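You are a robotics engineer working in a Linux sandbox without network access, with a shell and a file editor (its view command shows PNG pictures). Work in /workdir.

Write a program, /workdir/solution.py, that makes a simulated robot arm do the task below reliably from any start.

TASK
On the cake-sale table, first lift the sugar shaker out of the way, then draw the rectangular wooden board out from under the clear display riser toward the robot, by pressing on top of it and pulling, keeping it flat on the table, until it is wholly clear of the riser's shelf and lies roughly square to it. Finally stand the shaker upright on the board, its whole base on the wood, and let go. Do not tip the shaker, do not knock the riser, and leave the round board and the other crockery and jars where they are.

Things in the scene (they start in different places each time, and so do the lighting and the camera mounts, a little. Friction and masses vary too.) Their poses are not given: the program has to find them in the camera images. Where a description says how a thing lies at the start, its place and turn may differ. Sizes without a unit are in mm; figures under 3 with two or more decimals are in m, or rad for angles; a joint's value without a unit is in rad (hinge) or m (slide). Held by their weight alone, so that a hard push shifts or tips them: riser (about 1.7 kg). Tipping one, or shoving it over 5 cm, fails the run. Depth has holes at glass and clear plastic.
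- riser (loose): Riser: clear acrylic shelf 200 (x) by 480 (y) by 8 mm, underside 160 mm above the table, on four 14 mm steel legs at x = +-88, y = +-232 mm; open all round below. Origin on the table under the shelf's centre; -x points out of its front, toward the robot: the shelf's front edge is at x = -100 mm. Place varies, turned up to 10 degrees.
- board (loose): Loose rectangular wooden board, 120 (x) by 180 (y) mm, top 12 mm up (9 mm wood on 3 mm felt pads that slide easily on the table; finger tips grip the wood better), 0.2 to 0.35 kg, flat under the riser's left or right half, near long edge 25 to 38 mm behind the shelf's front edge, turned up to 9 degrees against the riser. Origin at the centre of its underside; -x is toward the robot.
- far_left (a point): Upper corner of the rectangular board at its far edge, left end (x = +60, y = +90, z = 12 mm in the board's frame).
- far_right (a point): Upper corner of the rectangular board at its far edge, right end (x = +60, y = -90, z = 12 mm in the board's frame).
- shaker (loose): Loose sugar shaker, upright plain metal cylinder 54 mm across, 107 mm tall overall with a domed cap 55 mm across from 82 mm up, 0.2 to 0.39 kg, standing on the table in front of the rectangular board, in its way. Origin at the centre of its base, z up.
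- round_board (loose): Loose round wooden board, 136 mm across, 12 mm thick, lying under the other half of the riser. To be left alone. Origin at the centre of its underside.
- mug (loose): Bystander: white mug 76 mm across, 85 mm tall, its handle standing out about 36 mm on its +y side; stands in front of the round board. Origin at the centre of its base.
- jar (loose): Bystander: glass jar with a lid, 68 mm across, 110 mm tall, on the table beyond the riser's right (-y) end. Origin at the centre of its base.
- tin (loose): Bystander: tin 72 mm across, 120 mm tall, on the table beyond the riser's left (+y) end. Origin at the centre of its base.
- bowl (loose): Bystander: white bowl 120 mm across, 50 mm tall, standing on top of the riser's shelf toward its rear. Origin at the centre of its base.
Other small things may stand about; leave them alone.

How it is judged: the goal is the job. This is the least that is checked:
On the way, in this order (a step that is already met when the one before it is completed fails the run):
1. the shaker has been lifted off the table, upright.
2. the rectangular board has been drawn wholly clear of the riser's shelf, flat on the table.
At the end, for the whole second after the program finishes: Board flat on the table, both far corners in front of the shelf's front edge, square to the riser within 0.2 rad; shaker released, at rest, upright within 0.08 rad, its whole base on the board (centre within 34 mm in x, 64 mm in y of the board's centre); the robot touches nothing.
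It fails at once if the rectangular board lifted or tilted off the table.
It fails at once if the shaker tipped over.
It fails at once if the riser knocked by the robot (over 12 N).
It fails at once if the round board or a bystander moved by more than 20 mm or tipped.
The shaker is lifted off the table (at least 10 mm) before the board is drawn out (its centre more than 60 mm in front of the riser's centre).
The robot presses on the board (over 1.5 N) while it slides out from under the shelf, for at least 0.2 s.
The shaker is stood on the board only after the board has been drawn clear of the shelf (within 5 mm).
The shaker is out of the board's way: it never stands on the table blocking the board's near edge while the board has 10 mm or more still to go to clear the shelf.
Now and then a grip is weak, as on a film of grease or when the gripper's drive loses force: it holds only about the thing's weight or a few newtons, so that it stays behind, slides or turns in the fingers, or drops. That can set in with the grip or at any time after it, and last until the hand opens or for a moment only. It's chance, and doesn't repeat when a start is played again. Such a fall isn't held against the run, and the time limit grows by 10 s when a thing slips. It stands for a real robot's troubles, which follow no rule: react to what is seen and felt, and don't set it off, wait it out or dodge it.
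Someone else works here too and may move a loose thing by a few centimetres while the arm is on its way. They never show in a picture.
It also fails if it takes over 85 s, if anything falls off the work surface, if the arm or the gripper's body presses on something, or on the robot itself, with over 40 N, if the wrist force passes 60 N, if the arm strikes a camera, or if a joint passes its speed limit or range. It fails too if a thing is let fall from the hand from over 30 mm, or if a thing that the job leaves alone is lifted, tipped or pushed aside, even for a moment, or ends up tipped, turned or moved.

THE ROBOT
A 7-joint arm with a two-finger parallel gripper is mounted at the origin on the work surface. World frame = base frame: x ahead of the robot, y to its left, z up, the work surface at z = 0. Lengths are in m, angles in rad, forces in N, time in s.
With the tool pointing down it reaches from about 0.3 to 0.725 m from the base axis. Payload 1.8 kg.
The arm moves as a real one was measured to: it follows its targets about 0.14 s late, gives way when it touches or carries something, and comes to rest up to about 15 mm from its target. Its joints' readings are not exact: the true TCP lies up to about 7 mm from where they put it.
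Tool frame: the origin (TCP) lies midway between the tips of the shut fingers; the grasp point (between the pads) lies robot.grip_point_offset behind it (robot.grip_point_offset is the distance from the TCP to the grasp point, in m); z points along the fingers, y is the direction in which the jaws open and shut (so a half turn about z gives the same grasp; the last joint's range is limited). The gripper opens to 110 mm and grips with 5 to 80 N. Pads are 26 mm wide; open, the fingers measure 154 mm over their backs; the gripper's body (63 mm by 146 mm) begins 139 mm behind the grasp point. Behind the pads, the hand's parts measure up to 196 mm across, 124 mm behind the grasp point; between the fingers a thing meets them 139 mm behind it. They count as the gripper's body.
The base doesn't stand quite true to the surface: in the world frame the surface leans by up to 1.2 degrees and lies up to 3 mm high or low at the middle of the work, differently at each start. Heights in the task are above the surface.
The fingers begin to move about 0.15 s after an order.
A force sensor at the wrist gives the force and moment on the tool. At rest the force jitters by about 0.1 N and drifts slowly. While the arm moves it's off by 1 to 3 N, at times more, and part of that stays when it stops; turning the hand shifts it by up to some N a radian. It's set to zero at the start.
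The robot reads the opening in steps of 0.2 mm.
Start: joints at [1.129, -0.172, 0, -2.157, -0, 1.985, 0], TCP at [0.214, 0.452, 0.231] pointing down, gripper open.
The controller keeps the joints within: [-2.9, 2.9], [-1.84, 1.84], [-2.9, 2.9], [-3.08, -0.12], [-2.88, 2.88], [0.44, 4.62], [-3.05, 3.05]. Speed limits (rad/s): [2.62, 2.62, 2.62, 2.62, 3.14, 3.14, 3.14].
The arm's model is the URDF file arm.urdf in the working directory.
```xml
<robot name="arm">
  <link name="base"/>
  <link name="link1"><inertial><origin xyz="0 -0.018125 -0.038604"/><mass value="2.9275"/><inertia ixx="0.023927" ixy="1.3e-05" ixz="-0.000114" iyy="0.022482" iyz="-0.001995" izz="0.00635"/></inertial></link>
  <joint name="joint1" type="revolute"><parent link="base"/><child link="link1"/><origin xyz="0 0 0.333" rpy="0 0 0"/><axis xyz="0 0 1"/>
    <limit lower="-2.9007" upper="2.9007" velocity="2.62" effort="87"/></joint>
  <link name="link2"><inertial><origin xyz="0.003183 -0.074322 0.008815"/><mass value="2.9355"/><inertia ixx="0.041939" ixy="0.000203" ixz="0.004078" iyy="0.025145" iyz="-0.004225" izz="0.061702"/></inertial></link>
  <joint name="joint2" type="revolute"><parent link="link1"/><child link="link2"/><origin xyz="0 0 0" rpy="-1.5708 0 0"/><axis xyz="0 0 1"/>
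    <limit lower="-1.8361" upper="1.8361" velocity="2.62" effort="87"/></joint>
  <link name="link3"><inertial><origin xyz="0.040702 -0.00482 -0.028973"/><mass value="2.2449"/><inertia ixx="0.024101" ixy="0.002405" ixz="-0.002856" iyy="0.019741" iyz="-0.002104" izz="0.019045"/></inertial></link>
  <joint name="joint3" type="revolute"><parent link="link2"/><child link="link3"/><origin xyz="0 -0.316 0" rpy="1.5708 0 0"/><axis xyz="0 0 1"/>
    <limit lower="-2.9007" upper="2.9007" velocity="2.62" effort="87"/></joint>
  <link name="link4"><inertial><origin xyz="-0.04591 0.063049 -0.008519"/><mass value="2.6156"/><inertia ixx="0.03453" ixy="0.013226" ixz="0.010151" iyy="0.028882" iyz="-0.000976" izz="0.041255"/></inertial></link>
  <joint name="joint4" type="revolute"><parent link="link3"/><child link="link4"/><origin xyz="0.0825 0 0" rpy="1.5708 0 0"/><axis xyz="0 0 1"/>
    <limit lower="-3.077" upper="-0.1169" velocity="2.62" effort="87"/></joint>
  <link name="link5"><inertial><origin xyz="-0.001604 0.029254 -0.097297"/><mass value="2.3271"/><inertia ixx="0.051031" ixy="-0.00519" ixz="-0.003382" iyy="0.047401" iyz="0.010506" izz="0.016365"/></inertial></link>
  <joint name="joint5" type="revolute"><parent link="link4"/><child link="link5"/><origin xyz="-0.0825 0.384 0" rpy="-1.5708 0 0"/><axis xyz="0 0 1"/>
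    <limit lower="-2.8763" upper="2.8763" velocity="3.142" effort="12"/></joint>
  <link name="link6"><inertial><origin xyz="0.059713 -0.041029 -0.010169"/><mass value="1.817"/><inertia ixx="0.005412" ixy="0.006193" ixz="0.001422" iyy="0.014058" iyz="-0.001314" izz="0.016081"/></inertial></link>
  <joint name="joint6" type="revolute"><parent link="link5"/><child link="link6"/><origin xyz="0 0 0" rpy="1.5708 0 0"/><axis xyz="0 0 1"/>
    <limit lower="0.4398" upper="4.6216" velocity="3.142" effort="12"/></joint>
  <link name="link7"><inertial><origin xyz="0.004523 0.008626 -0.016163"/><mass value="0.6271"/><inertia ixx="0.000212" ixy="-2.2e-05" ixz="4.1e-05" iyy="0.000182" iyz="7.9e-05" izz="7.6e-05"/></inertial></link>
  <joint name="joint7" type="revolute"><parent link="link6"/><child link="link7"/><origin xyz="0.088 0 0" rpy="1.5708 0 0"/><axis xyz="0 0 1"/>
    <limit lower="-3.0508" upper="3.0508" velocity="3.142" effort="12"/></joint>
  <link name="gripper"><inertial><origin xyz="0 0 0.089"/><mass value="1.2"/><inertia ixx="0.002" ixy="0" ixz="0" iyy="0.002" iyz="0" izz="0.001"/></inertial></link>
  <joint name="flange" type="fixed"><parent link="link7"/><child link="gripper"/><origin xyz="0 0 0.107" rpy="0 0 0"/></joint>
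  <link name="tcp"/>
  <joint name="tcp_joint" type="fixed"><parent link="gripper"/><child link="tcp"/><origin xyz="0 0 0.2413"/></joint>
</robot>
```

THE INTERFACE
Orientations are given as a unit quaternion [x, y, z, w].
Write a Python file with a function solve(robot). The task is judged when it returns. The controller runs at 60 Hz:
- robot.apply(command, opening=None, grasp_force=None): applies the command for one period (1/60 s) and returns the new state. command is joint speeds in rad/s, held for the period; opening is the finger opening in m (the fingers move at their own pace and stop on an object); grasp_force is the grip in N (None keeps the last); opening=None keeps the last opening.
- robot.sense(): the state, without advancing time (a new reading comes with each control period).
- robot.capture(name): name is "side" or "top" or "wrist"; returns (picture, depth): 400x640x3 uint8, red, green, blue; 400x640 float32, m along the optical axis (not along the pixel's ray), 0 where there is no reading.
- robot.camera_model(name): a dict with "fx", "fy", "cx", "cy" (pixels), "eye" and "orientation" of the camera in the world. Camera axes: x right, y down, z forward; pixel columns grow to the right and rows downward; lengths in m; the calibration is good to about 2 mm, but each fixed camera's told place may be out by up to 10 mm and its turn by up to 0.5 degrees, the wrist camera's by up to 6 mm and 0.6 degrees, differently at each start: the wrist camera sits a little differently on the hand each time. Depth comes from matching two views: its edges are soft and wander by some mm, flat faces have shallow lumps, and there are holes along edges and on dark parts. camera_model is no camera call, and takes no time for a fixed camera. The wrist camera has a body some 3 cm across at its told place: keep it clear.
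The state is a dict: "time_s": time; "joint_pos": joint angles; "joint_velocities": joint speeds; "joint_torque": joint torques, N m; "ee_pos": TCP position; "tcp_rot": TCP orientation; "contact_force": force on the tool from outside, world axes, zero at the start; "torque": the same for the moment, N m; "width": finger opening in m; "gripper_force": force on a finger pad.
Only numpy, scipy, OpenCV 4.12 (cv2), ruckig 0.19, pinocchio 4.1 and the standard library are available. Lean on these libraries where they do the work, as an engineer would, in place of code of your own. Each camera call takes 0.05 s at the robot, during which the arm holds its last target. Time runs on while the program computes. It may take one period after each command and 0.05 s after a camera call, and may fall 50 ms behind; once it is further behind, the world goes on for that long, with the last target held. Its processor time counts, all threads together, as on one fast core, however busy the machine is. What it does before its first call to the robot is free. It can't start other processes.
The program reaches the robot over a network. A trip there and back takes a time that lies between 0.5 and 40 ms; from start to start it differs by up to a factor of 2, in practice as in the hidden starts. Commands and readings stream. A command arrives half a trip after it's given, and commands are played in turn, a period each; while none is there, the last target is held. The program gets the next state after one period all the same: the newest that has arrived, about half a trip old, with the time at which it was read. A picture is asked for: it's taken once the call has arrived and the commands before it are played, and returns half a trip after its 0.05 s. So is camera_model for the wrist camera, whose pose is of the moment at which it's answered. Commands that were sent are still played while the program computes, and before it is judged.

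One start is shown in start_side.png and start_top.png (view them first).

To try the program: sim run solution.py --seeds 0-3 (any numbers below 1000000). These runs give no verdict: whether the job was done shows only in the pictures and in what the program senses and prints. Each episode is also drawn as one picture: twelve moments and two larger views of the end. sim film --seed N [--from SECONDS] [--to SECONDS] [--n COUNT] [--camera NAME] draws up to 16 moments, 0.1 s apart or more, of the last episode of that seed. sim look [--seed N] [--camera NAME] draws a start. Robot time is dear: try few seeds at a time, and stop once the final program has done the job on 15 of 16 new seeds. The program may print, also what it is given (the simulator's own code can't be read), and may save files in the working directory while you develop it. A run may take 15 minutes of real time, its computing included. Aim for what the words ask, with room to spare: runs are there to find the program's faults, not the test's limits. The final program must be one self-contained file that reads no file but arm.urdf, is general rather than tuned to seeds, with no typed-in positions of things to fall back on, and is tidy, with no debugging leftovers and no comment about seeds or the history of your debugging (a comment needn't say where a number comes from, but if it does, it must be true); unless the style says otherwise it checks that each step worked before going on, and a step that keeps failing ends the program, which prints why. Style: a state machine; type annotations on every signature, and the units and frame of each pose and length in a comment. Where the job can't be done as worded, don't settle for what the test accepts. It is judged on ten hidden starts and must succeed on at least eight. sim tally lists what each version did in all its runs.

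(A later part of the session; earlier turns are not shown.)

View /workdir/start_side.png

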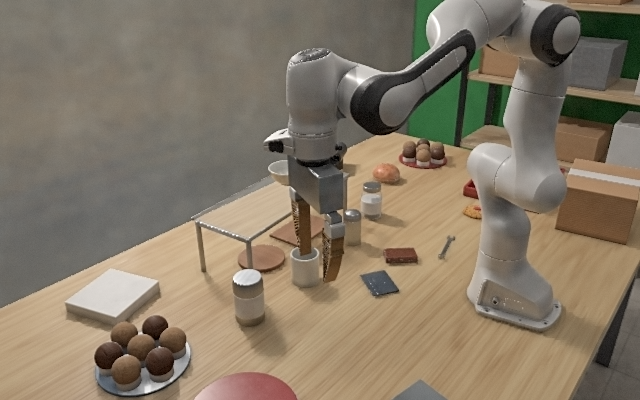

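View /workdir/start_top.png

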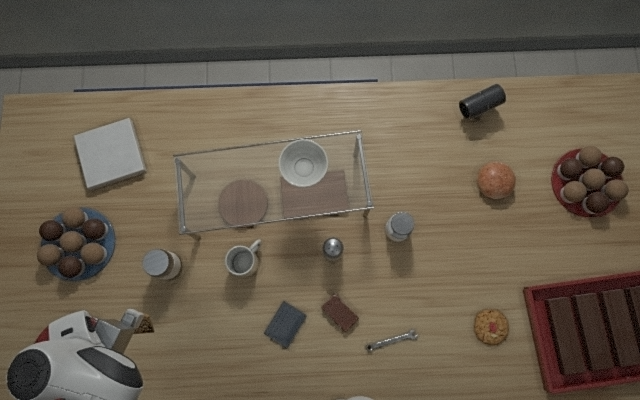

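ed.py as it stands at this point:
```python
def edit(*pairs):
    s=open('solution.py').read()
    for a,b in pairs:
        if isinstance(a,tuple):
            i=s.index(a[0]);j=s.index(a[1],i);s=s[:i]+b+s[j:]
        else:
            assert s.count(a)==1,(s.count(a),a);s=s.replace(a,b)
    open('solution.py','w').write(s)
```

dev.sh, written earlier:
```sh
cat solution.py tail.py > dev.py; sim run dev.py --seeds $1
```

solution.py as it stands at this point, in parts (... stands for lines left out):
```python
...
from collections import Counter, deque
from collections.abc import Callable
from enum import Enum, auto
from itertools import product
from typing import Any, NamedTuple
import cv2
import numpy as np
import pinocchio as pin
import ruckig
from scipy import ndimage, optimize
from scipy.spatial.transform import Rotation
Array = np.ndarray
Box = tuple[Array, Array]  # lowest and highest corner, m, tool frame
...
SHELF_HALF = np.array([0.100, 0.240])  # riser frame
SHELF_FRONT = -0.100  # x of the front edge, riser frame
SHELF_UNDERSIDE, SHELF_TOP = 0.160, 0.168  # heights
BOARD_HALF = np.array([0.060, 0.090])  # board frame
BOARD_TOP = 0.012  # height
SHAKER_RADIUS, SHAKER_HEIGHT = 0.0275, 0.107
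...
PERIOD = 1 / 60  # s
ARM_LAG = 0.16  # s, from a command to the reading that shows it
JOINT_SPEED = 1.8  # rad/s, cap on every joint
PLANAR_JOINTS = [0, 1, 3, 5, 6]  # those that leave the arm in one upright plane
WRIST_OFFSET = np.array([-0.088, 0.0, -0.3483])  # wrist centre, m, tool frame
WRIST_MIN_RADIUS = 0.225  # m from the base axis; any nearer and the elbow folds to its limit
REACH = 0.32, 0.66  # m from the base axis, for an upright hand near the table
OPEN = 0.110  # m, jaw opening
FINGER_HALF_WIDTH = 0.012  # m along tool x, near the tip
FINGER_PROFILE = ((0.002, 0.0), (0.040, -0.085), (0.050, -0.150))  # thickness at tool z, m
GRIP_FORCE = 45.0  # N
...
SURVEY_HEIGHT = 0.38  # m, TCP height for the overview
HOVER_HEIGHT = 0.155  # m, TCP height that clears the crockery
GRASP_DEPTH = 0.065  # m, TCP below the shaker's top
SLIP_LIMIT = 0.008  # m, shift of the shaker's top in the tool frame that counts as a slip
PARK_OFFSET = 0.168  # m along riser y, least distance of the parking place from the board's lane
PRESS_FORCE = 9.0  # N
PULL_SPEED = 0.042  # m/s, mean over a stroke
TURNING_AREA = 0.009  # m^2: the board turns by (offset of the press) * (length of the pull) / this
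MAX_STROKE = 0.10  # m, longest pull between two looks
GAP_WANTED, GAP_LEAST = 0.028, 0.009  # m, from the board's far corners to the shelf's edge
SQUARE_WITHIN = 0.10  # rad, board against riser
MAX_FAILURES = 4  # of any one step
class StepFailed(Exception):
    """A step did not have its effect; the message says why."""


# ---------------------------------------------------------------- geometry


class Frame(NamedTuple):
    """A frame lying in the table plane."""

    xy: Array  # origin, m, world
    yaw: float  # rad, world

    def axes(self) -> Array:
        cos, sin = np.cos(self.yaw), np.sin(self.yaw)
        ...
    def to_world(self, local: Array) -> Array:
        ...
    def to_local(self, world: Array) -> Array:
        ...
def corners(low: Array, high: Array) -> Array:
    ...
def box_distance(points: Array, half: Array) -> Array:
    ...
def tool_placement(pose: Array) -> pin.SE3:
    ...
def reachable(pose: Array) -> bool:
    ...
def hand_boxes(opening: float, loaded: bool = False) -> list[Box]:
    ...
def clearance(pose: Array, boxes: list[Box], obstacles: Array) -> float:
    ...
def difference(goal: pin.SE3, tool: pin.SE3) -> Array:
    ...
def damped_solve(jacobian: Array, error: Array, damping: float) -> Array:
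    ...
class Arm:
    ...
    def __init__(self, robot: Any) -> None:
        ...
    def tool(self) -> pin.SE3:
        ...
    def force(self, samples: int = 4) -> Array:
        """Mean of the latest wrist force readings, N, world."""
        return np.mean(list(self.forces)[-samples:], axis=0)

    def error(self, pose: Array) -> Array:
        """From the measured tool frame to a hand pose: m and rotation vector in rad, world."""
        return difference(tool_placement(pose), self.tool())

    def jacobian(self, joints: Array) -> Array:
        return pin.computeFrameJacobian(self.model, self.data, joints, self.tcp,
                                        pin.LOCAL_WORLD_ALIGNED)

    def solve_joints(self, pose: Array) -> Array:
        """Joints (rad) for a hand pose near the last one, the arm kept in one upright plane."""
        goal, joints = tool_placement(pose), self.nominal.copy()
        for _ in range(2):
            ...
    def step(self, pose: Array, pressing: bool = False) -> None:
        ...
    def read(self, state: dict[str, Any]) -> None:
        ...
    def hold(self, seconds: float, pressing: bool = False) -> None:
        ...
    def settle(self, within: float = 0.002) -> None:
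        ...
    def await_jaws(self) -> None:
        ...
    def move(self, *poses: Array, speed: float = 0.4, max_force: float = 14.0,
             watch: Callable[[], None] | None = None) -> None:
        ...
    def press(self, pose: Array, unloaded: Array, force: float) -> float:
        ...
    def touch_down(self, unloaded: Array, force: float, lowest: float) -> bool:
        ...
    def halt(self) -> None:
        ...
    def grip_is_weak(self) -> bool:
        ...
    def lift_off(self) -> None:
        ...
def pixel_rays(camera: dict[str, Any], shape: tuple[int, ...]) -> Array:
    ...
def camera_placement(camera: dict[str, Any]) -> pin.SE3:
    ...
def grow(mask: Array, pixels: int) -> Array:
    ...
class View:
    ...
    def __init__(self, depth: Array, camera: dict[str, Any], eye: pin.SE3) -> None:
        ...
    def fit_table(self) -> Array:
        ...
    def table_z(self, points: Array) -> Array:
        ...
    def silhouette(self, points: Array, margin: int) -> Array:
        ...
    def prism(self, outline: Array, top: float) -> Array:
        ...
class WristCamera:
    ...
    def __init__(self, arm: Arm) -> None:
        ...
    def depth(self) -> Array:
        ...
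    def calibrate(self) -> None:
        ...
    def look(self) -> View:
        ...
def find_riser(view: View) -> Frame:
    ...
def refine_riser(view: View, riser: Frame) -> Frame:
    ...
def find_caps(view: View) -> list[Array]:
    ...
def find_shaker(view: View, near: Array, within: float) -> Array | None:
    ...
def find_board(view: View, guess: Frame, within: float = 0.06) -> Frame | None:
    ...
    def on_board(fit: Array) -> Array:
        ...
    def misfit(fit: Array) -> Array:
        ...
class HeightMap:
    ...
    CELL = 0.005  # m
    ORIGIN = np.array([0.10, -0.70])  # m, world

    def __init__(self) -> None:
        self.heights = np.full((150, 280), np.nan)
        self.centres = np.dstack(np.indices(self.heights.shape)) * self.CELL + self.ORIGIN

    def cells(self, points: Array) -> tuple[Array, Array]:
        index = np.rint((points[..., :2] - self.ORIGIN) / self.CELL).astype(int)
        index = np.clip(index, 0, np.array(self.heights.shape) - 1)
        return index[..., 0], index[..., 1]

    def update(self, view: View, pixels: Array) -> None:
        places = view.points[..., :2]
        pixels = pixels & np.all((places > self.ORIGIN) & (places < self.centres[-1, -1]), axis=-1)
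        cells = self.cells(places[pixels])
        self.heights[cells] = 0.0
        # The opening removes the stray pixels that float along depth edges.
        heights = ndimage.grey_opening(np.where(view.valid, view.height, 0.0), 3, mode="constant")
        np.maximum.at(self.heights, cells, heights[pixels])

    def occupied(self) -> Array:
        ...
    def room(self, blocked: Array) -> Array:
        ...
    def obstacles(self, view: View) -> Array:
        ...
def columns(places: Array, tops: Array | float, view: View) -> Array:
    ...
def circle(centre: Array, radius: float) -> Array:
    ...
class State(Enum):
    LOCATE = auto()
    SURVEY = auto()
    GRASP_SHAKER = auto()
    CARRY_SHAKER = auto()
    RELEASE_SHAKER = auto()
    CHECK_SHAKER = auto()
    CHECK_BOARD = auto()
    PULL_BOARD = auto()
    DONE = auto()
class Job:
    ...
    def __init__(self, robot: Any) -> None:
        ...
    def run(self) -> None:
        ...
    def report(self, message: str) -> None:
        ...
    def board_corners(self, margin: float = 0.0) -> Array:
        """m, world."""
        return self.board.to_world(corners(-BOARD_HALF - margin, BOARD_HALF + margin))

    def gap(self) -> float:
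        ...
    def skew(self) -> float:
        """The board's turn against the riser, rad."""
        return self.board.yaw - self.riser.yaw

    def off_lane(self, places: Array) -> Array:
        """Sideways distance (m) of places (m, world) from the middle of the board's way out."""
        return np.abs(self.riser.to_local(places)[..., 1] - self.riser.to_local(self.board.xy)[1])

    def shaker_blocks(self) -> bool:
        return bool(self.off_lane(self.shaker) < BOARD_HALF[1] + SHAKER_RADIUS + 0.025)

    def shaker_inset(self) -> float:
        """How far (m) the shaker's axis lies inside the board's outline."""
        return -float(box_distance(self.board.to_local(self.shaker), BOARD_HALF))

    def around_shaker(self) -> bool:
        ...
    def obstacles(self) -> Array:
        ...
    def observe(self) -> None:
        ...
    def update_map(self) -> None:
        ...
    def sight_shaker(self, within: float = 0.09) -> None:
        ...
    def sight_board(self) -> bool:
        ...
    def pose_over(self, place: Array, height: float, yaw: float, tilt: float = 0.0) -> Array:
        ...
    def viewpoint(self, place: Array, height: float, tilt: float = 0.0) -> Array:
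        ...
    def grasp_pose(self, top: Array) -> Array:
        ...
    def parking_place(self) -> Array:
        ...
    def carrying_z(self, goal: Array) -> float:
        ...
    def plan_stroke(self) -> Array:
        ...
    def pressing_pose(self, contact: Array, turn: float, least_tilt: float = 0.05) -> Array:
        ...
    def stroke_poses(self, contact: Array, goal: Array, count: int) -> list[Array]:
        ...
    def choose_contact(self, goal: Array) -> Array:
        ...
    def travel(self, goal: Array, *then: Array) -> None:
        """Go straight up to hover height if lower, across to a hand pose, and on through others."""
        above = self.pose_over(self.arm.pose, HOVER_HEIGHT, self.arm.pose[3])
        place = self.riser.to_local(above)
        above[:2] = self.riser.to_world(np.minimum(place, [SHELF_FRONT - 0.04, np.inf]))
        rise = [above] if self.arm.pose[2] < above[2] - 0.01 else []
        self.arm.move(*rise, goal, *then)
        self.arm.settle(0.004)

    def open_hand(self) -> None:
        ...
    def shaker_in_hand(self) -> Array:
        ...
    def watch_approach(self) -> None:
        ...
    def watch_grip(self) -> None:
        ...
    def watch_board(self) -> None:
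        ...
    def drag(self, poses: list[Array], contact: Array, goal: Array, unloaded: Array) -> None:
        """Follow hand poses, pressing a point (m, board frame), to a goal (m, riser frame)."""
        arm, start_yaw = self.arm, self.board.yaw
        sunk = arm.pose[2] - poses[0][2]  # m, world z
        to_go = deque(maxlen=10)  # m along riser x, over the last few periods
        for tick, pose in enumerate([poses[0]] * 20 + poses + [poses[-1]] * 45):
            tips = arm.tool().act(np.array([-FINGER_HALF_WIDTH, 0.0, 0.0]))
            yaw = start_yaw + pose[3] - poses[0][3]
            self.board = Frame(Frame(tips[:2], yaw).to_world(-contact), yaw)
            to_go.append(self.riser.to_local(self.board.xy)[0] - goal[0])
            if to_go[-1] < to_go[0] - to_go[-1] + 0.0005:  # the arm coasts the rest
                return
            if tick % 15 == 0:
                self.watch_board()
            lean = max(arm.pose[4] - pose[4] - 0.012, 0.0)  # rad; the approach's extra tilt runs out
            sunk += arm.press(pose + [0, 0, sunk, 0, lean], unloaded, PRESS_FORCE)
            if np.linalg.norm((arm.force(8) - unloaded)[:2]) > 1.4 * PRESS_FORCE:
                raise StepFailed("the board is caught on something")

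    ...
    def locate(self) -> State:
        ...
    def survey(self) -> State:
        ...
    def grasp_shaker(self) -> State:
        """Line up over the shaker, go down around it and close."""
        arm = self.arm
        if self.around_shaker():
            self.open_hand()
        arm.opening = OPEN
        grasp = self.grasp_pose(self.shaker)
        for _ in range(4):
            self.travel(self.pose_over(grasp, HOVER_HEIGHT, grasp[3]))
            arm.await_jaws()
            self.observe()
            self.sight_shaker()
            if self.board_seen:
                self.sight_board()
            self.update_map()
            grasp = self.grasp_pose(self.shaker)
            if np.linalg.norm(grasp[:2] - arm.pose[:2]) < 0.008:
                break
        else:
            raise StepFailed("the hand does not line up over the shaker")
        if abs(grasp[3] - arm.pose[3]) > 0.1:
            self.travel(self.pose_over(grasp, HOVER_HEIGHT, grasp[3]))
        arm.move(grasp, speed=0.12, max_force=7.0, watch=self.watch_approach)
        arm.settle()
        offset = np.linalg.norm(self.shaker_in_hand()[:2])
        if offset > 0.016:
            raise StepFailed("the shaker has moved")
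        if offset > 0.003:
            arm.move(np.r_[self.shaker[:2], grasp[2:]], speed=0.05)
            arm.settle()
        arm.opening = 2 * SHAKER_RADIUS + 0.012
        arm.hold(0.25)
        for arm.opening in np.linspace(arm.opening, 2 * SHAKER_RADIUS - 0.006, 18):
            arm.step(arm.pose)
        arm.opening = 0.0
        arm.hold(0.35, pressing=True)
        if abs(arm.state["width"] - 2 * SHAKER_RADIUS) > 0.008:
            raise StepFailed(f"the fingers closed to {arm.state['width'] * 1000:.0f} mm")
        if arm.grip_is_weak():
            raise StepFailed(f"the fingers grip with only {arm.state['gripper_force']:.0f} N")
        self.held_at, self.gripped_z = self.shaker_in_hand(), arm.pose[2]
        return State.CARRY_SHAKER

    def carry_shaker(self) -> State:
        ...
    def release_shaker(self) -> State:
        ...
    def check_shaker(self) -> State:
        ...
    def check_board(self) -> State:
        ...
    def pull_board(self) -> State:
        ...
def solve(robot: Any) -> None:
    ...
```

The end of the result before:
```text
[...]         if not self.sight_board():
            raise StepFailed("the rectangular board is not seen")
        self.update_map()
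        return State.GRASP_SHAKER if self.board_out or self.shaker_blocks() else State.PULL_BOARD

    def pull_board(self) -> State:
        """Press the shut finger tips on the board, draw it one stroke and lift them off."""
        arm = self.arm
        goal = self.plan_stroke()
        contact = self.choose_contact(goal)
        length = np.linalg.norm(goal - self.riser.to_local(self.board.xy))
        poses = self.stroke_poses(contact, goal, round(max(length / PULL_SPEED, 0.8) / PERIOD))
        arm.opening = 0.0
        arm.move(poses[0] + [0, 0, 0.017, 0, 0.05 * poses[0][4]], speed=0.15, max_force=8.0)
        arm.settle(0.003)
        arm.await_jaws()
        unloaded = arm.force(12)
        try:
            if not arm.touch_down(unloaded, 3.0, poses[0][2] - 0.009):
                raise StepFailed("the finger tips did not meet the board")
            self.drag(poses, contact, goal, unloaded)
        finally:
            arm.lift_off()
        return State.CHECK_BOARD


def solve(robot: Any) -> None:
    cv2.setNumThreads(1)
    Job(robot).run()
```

```bash
cd /workdir; python3 - <<'E'
from ed import edit
edit(
(('        """Go straight up to hover','        self.arm.move(*rise'),'''        """Back away from the shelf and rise to hover height if lower, then go through hand poses."""
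        now = self.arm.pose
        place = self.riser.to_world(np.minimum(self.riser.to_local(now), [SHELF_FRONT - 0.04, np.inf]))
        above = self.pose_over(place, HOVER_HEIGHT, now[3])
        rise = [np.r_[place, now[2:4], min(now[4], 0.25)], above] if now[2] < above[2] - 0.01 else []
'''),
('''        for arm.opening in np.linspace(arm.opening, 2 * SHAKER_RADIUS - 0.006, 18):
''','''        while arm.opening > 2 * SHAKER_RADIUS - 0.006:  # gently over the last millimetres
            arm.opening -= 0.06 * PERIOD
'''),
('        """m, world."""\n','        """The corners (m, world) of the board enlarged by a margin (m)."""\n'),
("-> Array:\n    angles =",'-> Array:\n    """Points (m, world) at a radius (m) around a centre (m, world)."""\n    angles ='),
("tuple[Array, Array]:\n        index",'tuple[Array, Array]:\n        """The grid indices of points (m, world)."""\n        index'),
("pixels: Array) -> None:\n",'pixels: Array) -> None:\n        """Overwrite the cells that the chosen pixels of a view fall in."""\n'),
("def jacobian(self, joints: Array) -> Array:\n",'def jacobian(self, joints: Array) -> Array:\n        """The TCP\'s Jacobian, world axes, at joint angles (rad)."""\n'),
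('    """A frame lying in the table plane."""','    """A frame lying in the table plane; converts places (m) between itself and the world."""'),
("            if to_go[-1] < to_go[0] - to_go[-1] + 0.0005:  # the arm coasts the rest\n","            coasting = to_go[0] - to_go[-1]  # m that the lagging arm will still cover\n            if to_go[-1] < coasting + 0.0005:\n"),
("    def shaker_blocks(self) -> bool:\n",'    def shaker_blocks(self) -> bool:\n        """Whether the shaker stands in the board\'s way out, or too near it."""\n'),
)
import ast
for n in ast.walk(ast.parse(open('solution.py').read())):
    if isinstance(n,ast.FunctionDef) and (n.returns is None or any(a.annotation is None and a.arg!='self' for a in n.args.args+n.args.kwonlyargs)): print('unannotated',n.name)
E
cat > fin.sh <<'E'
sim run solution.py --seeds $1-$2 > data/final_$1.txt; grep -vE ' s  [A-Z_]+$|printed:|drawn' data/final_$1.txt | sed 's,peaks.*limit):,,'
E
sh fin.sh 100 107; sim film --seed 100 --camera top --n 2
```

```text
seed 100: ran (50.79 s, 0.35 s of it while the program computed)
   {'wrist_N': 12.61, 'joint_speed': 0.54}
     37.5 s  GRASP_SHAKER failed: the fingers grip with only 8 N
     49.4 s  done: board 31 mm clear of the shelf, turned 0.011 rad; shaker at [-5. -0.] mm on the board
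seed 101: ran (51.75 s, 0.29 s of it while the program computed)
   {'wrist_N': 12.33, 'joint_speed': 0.5}
     38.1 s  GRASP_SHAKER failed: the fingers grip with only 14 N
     50.5 s  done: board 32 mm clear of the shelf, turned -0.011 rad; shaker at [-3. -0.] mm on the board
seed 102: ran (46.07 s, 0.14 s of it while the program computed)
   {'wrist_N': 12.86, 'joint_speed': 0.53}
     44.8 s  done: board 31 mm clear of the shelf, turned -0.012 rad; shaker at [ 6. -6.] mm on the board
seed 103: ran (44.83 s, 0.33 s of it while the program computed)
   {'wrist_N': 13.48, 'joint_speed': 0.59}
     43.5 s  done: board 17 mm clear of the shelf, turned -0.013 rad; shaker at [1. 1.] mm on the board
seed 104: ran (45.39 s, 0.32 s of it while the program computed)
   {'wrist_N': 13.24, 'joint_speed': 0.54}
     44.0 s  done: board 29 mm clear of the shelf, turned -0.000 rad; shaker at [-2.  2.] mm on the board
seed 105: ran (45.32 s, 0.24 s of it while the program computed)
   {'wrist_N': 13.38, 'joint_speed': 0.51}
     44.0 s  done: board 27 mm clear of the shelf, turned 0.026 rad; shaker at [2. 1.] mm on the board
seed 106: ran (45.88 s, 0.26 s of it while the program computed)
   {'wrist_N': 12.64, 'joint_speed': 0.51}
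     44.6 s  done: board 34 mm clear of the shelf, turned -0.005 rad; shaker at [ 2. -1.] mm on the board
seed 107: ran (46.33 s, 0.15 s of it while the program computed)
   {'wrist_N': 13.25, 'joint_speed': 0.54}
     45.0 s  done: board 25 mm clear of the shelf, turned 0.062 rad; shaker at [-2. -0.] mm on the board
8 run
picture: /workdir/pics/part_0_100.png
```

```bash
cd /workdir; sh fin.sh 108 115; cat > mont.py <<'E'
import cv2,numpy as np,subprocess,sys,glob,os
for k,a in enumerate(map(int,sys.argv[1:])):
    T=[]
    for s in range(a,a+8):
        f=subprocess.run(f'sim film --seed {s} --camera top --n 2',shell=True,capture_output=True,text=True).stdout.split()[-1]
        im=cv2.imread(f);h=im.shape[0];w=int(h*1.6) if im.shape[1]>=3.2*h else im.shape[1]//2
        fl=cv2.imread(max(glob.glob(f'pics/film_*_{s}.png'),key=os.path.getmtime))
        W=im.shape[1]//2;c=lambda x:cv2.resize(x[int(h*.2):int(h*.92),int(W*.15):int(W*.85)],(320,250),interpolation=cv2.INTER_AREA)
        T.append(cv2.putText(np.hstack([c(im[:,:W]),c(im[:,W:]),cv2.resize(fl[675:,:600],(320,250),interpolation=cv2.INTER_AREA)]),str(s),(5,22),0,.8,(0,255,255),2))
    cv2.imwrite(f'pics/f{k}.png',np.vstack([np.hstack(T[i:i+2]) for i in range(0,8,2)]));print(im.shape)
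E
python3 mont.py 100 108
```

View /workdir/pics/f0.png

View /workdir/pics/f1.png

```text
seed 108: ran (46.88 s, 0.13 s of it while the program computed)
   {'wrist_N': 12.49, 'joint_speed': 0.5}
     45.6 s  done: board 28 mm clear of the shelf, turned 0.011 rad; shaker at [2. 2.] mm on the board
seed 109: ran (45.33 s, 0.24 s of it while the program computed)
   {'wrist_N': 12.75, 'joint_speed': 0.57}
     44.0 s  done: board 30 mm clear of the shelf, turned 0.007 rad; shaker at [-5.  1.] mm on the board
seed 110: ran (45.87 s, 0.25 s of it while the program computed)
   {'wrist_N': 12.06, 'joint_speed': 0.5}
     44.6 s  done: board 32 mm clear of the shelf, turned -0.024 rad; shaker at [-5. -2.] mm on the board
seed 111: ran (45.46 s, 0.21 s of it while the program computed)
   {'wrist_N': 12.68, 'joint_speed': 0.51}
     44.2 s  done: board 34 mm clear of the shelf, turned 0.017 rad; shaker at [-2.  2.] mm on the board
seed 112: ran (46.4 s, 0.24 s of it while the program computed)
   {'wrist_N': 12.69, 'joint_speed': 0.59}
     45.1 s  done: board 29 mm clear of the shelf, turned -0.034 rad; shaker at [-2.  2.] mm on the board
seed 113: ran (47.64 s, 0.25 s of it while the program computed)
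   {'wrist_N': 13.03, 'joint_speed': 0.54}
     46.3 s  done: board 28 mm clear of the shelf, turned -0.005 rad; shaker at [1. 0.] mm on the board
seed 114: ran (45.83 s, 0.25 s of it while the program computed)
   {'wrist_N': 12.96, 'joint_speed': 0.52}
     44.5 s  done: board 35 mm clear of the shelf, turned -0.001 rad; shaker at [3. 4.] mm on the board
seed 115: ran (46.1 s, 0.24 s of it while the program computed)
   {'wrist_N': 13.05, 'joint_speed': 0.53}
     44.8 s  done: board 31 mm clear of the shelf, turned -0.018 rad; shaker at [-1. -2.] mm on the board
8 run
(450, 1200, 3)
(450, 1200, 3)
```

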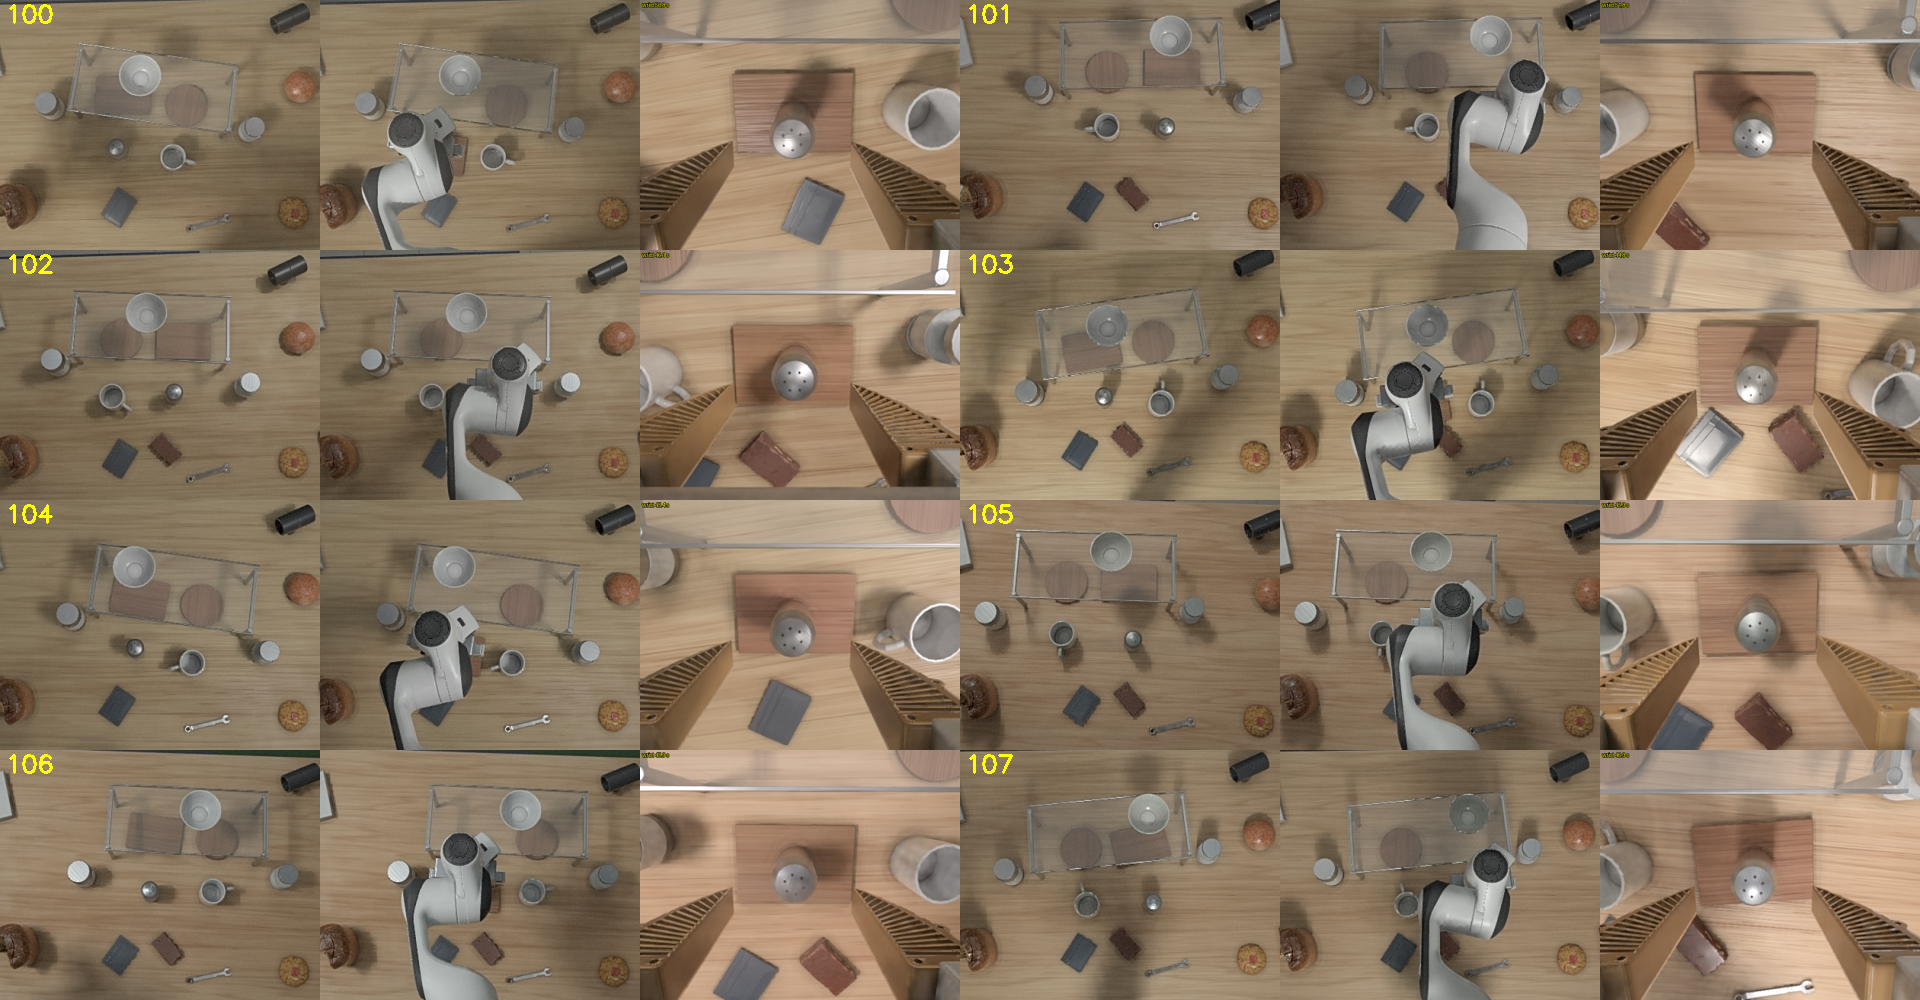

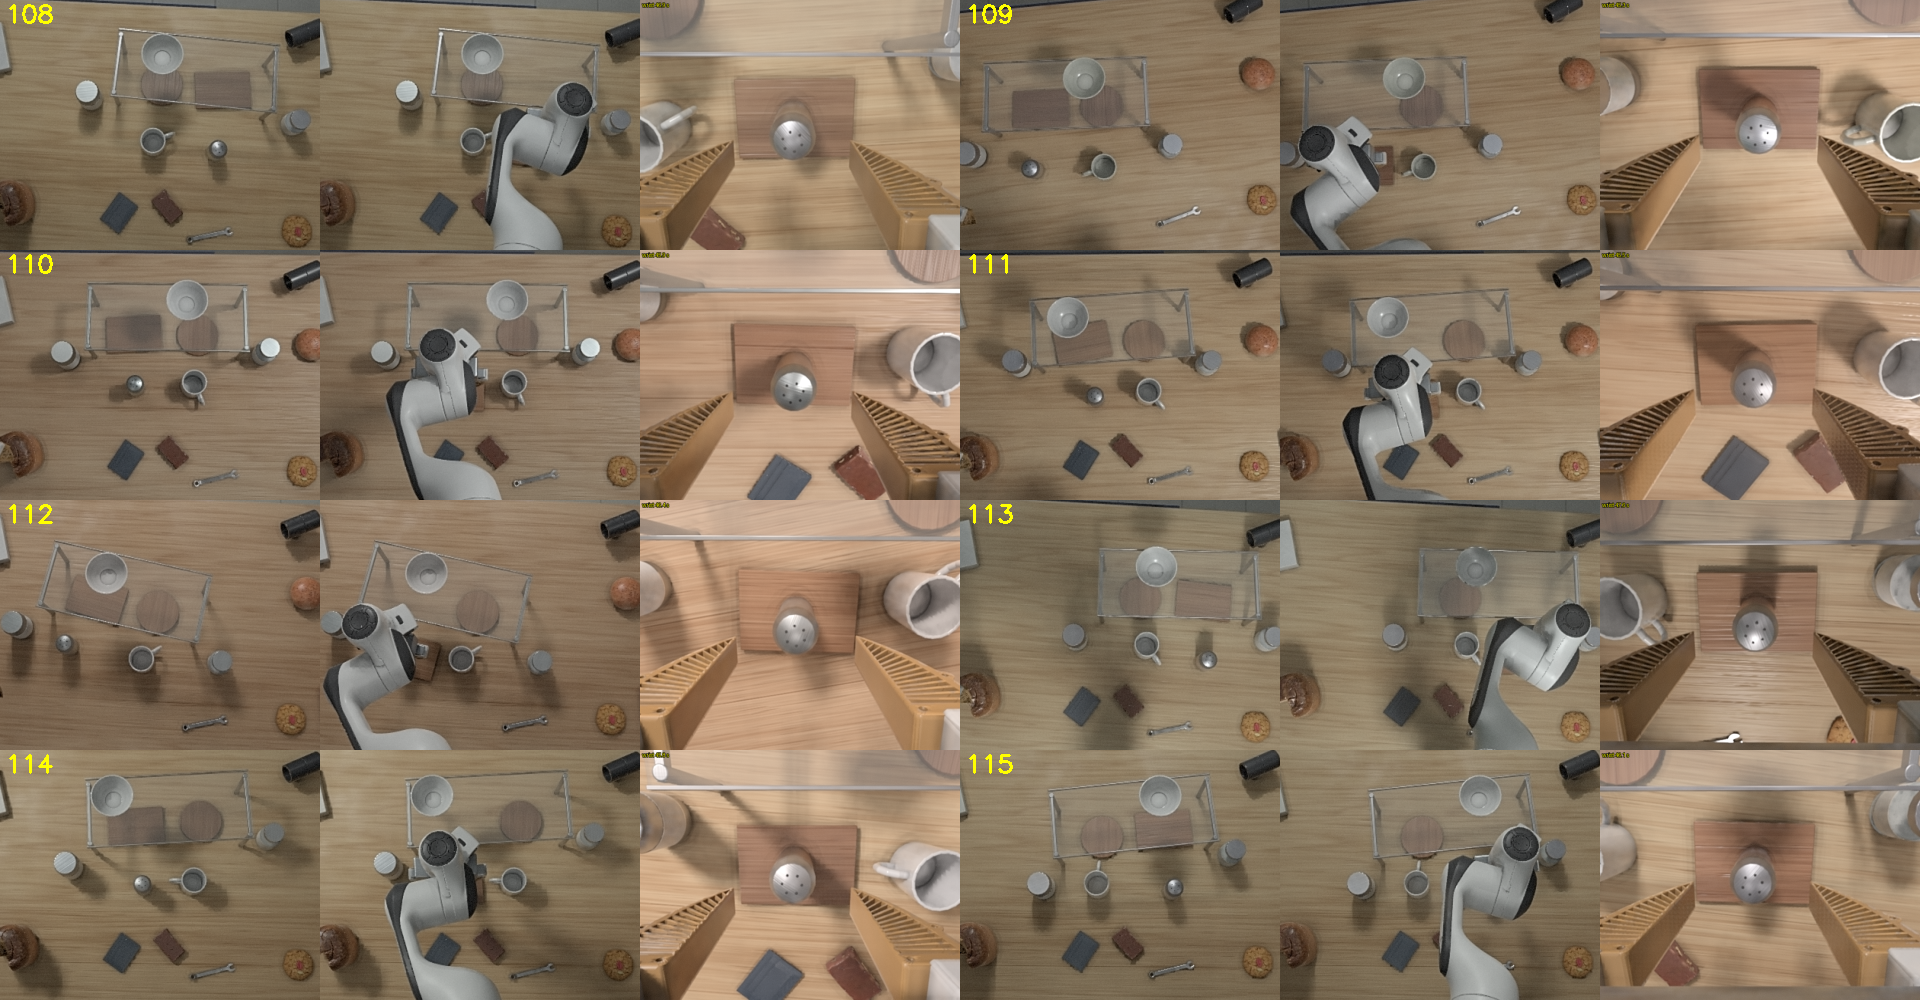

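```bash
cd /workdir; sim tally; ls -l --time-style=full-iso solution.py data/final_100.txt; grep -nEi 'seed|debug|pickle|open\(|^import|^from' solution.py; mkdir -p dev; mv probe.py v.py v2.py v3.py v4.py kin.py ed.py ev.py show.py tail.py dev.py dev.sh diffs.py mont.py fin.sh dev/; ls
```

```text
version 1, probe.py: 8 runs, on seeds 0-7; peak wrist force 0 N, highest fall 0 mm, largest shift of a thing to be left alone 0 mm
version 2, probe.py: 1 runs, on seeds 0; peak wrist force 14 N, highest fall 0 mm, largest shift of a thing to be left alone 0 mm
version 3, dev.py: 2 runs, on seeds 0-1; peak wrist force 3 N, highest fall 0 mm, largest shift of a thing to be left alone 0 mm
version 4, dev.py: 2 runs, on seeds 0-1; peak wrist force 14 N, highest fall 0 mm, largest shift of a thing to be left alone 0 mm
version 5, dev.py: 1 runs, on seeds 0; peak wrist force 13 N, highest fall 0 mm, largest shift of a thing to be left alone 0 mm
version 6, dev.py: 4 runs, on seeds 0-3; peak wrist force 12 N, highest fall 0 mm, largest shift of a thing to be left alone 0 mm
version 7, dev.py: 6 runs, on seeds 4,8,14,20,33,35; peak wrist force 14 N, highest fall 0 mm, largest shift of a thing to be left alone 0 mm
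version 8, dev.py: 6 runs, on seeds 4-7,9,33; peak wrist force 18 N, highest fall 0 mm, largest shift of a thing to be left alone 0 mm
version 9, dev.py: 8 runs, on seeds 5,9-13,16,33; peak wrist force 14 N, highest fall 0 mm, largest shift of a thing to be left alone 0 mm
version 10, solution.py as it stands: 16 runs, on seeds 100-115; peak wrist force 14 N, highest fall 0 mm, largest shift of a thing to be left alone 0 mm
-rw-r--r-- 1 agent agent  6005 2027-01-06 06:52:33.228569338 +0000 data/final_100.txt
-rw-r--r-- 1 agent agent 54182 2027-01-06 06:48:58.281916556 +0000 solution.py
12:from collections import Counter, deque
13:from collections.abc import Callable
14:from enum import Enum, auto
15:from itertools import product
16:from typing import Any, NamedTuple
18:import cv2
19:import numpy as np
20:import pinocchio as pin
21:import ruckig
22:from scipy import ndimage, optimize
23:from scipy.spatial.transform import Rotation
arm.urdf
data
dev
pics
solution.py
start_side.png
start_top.png
```

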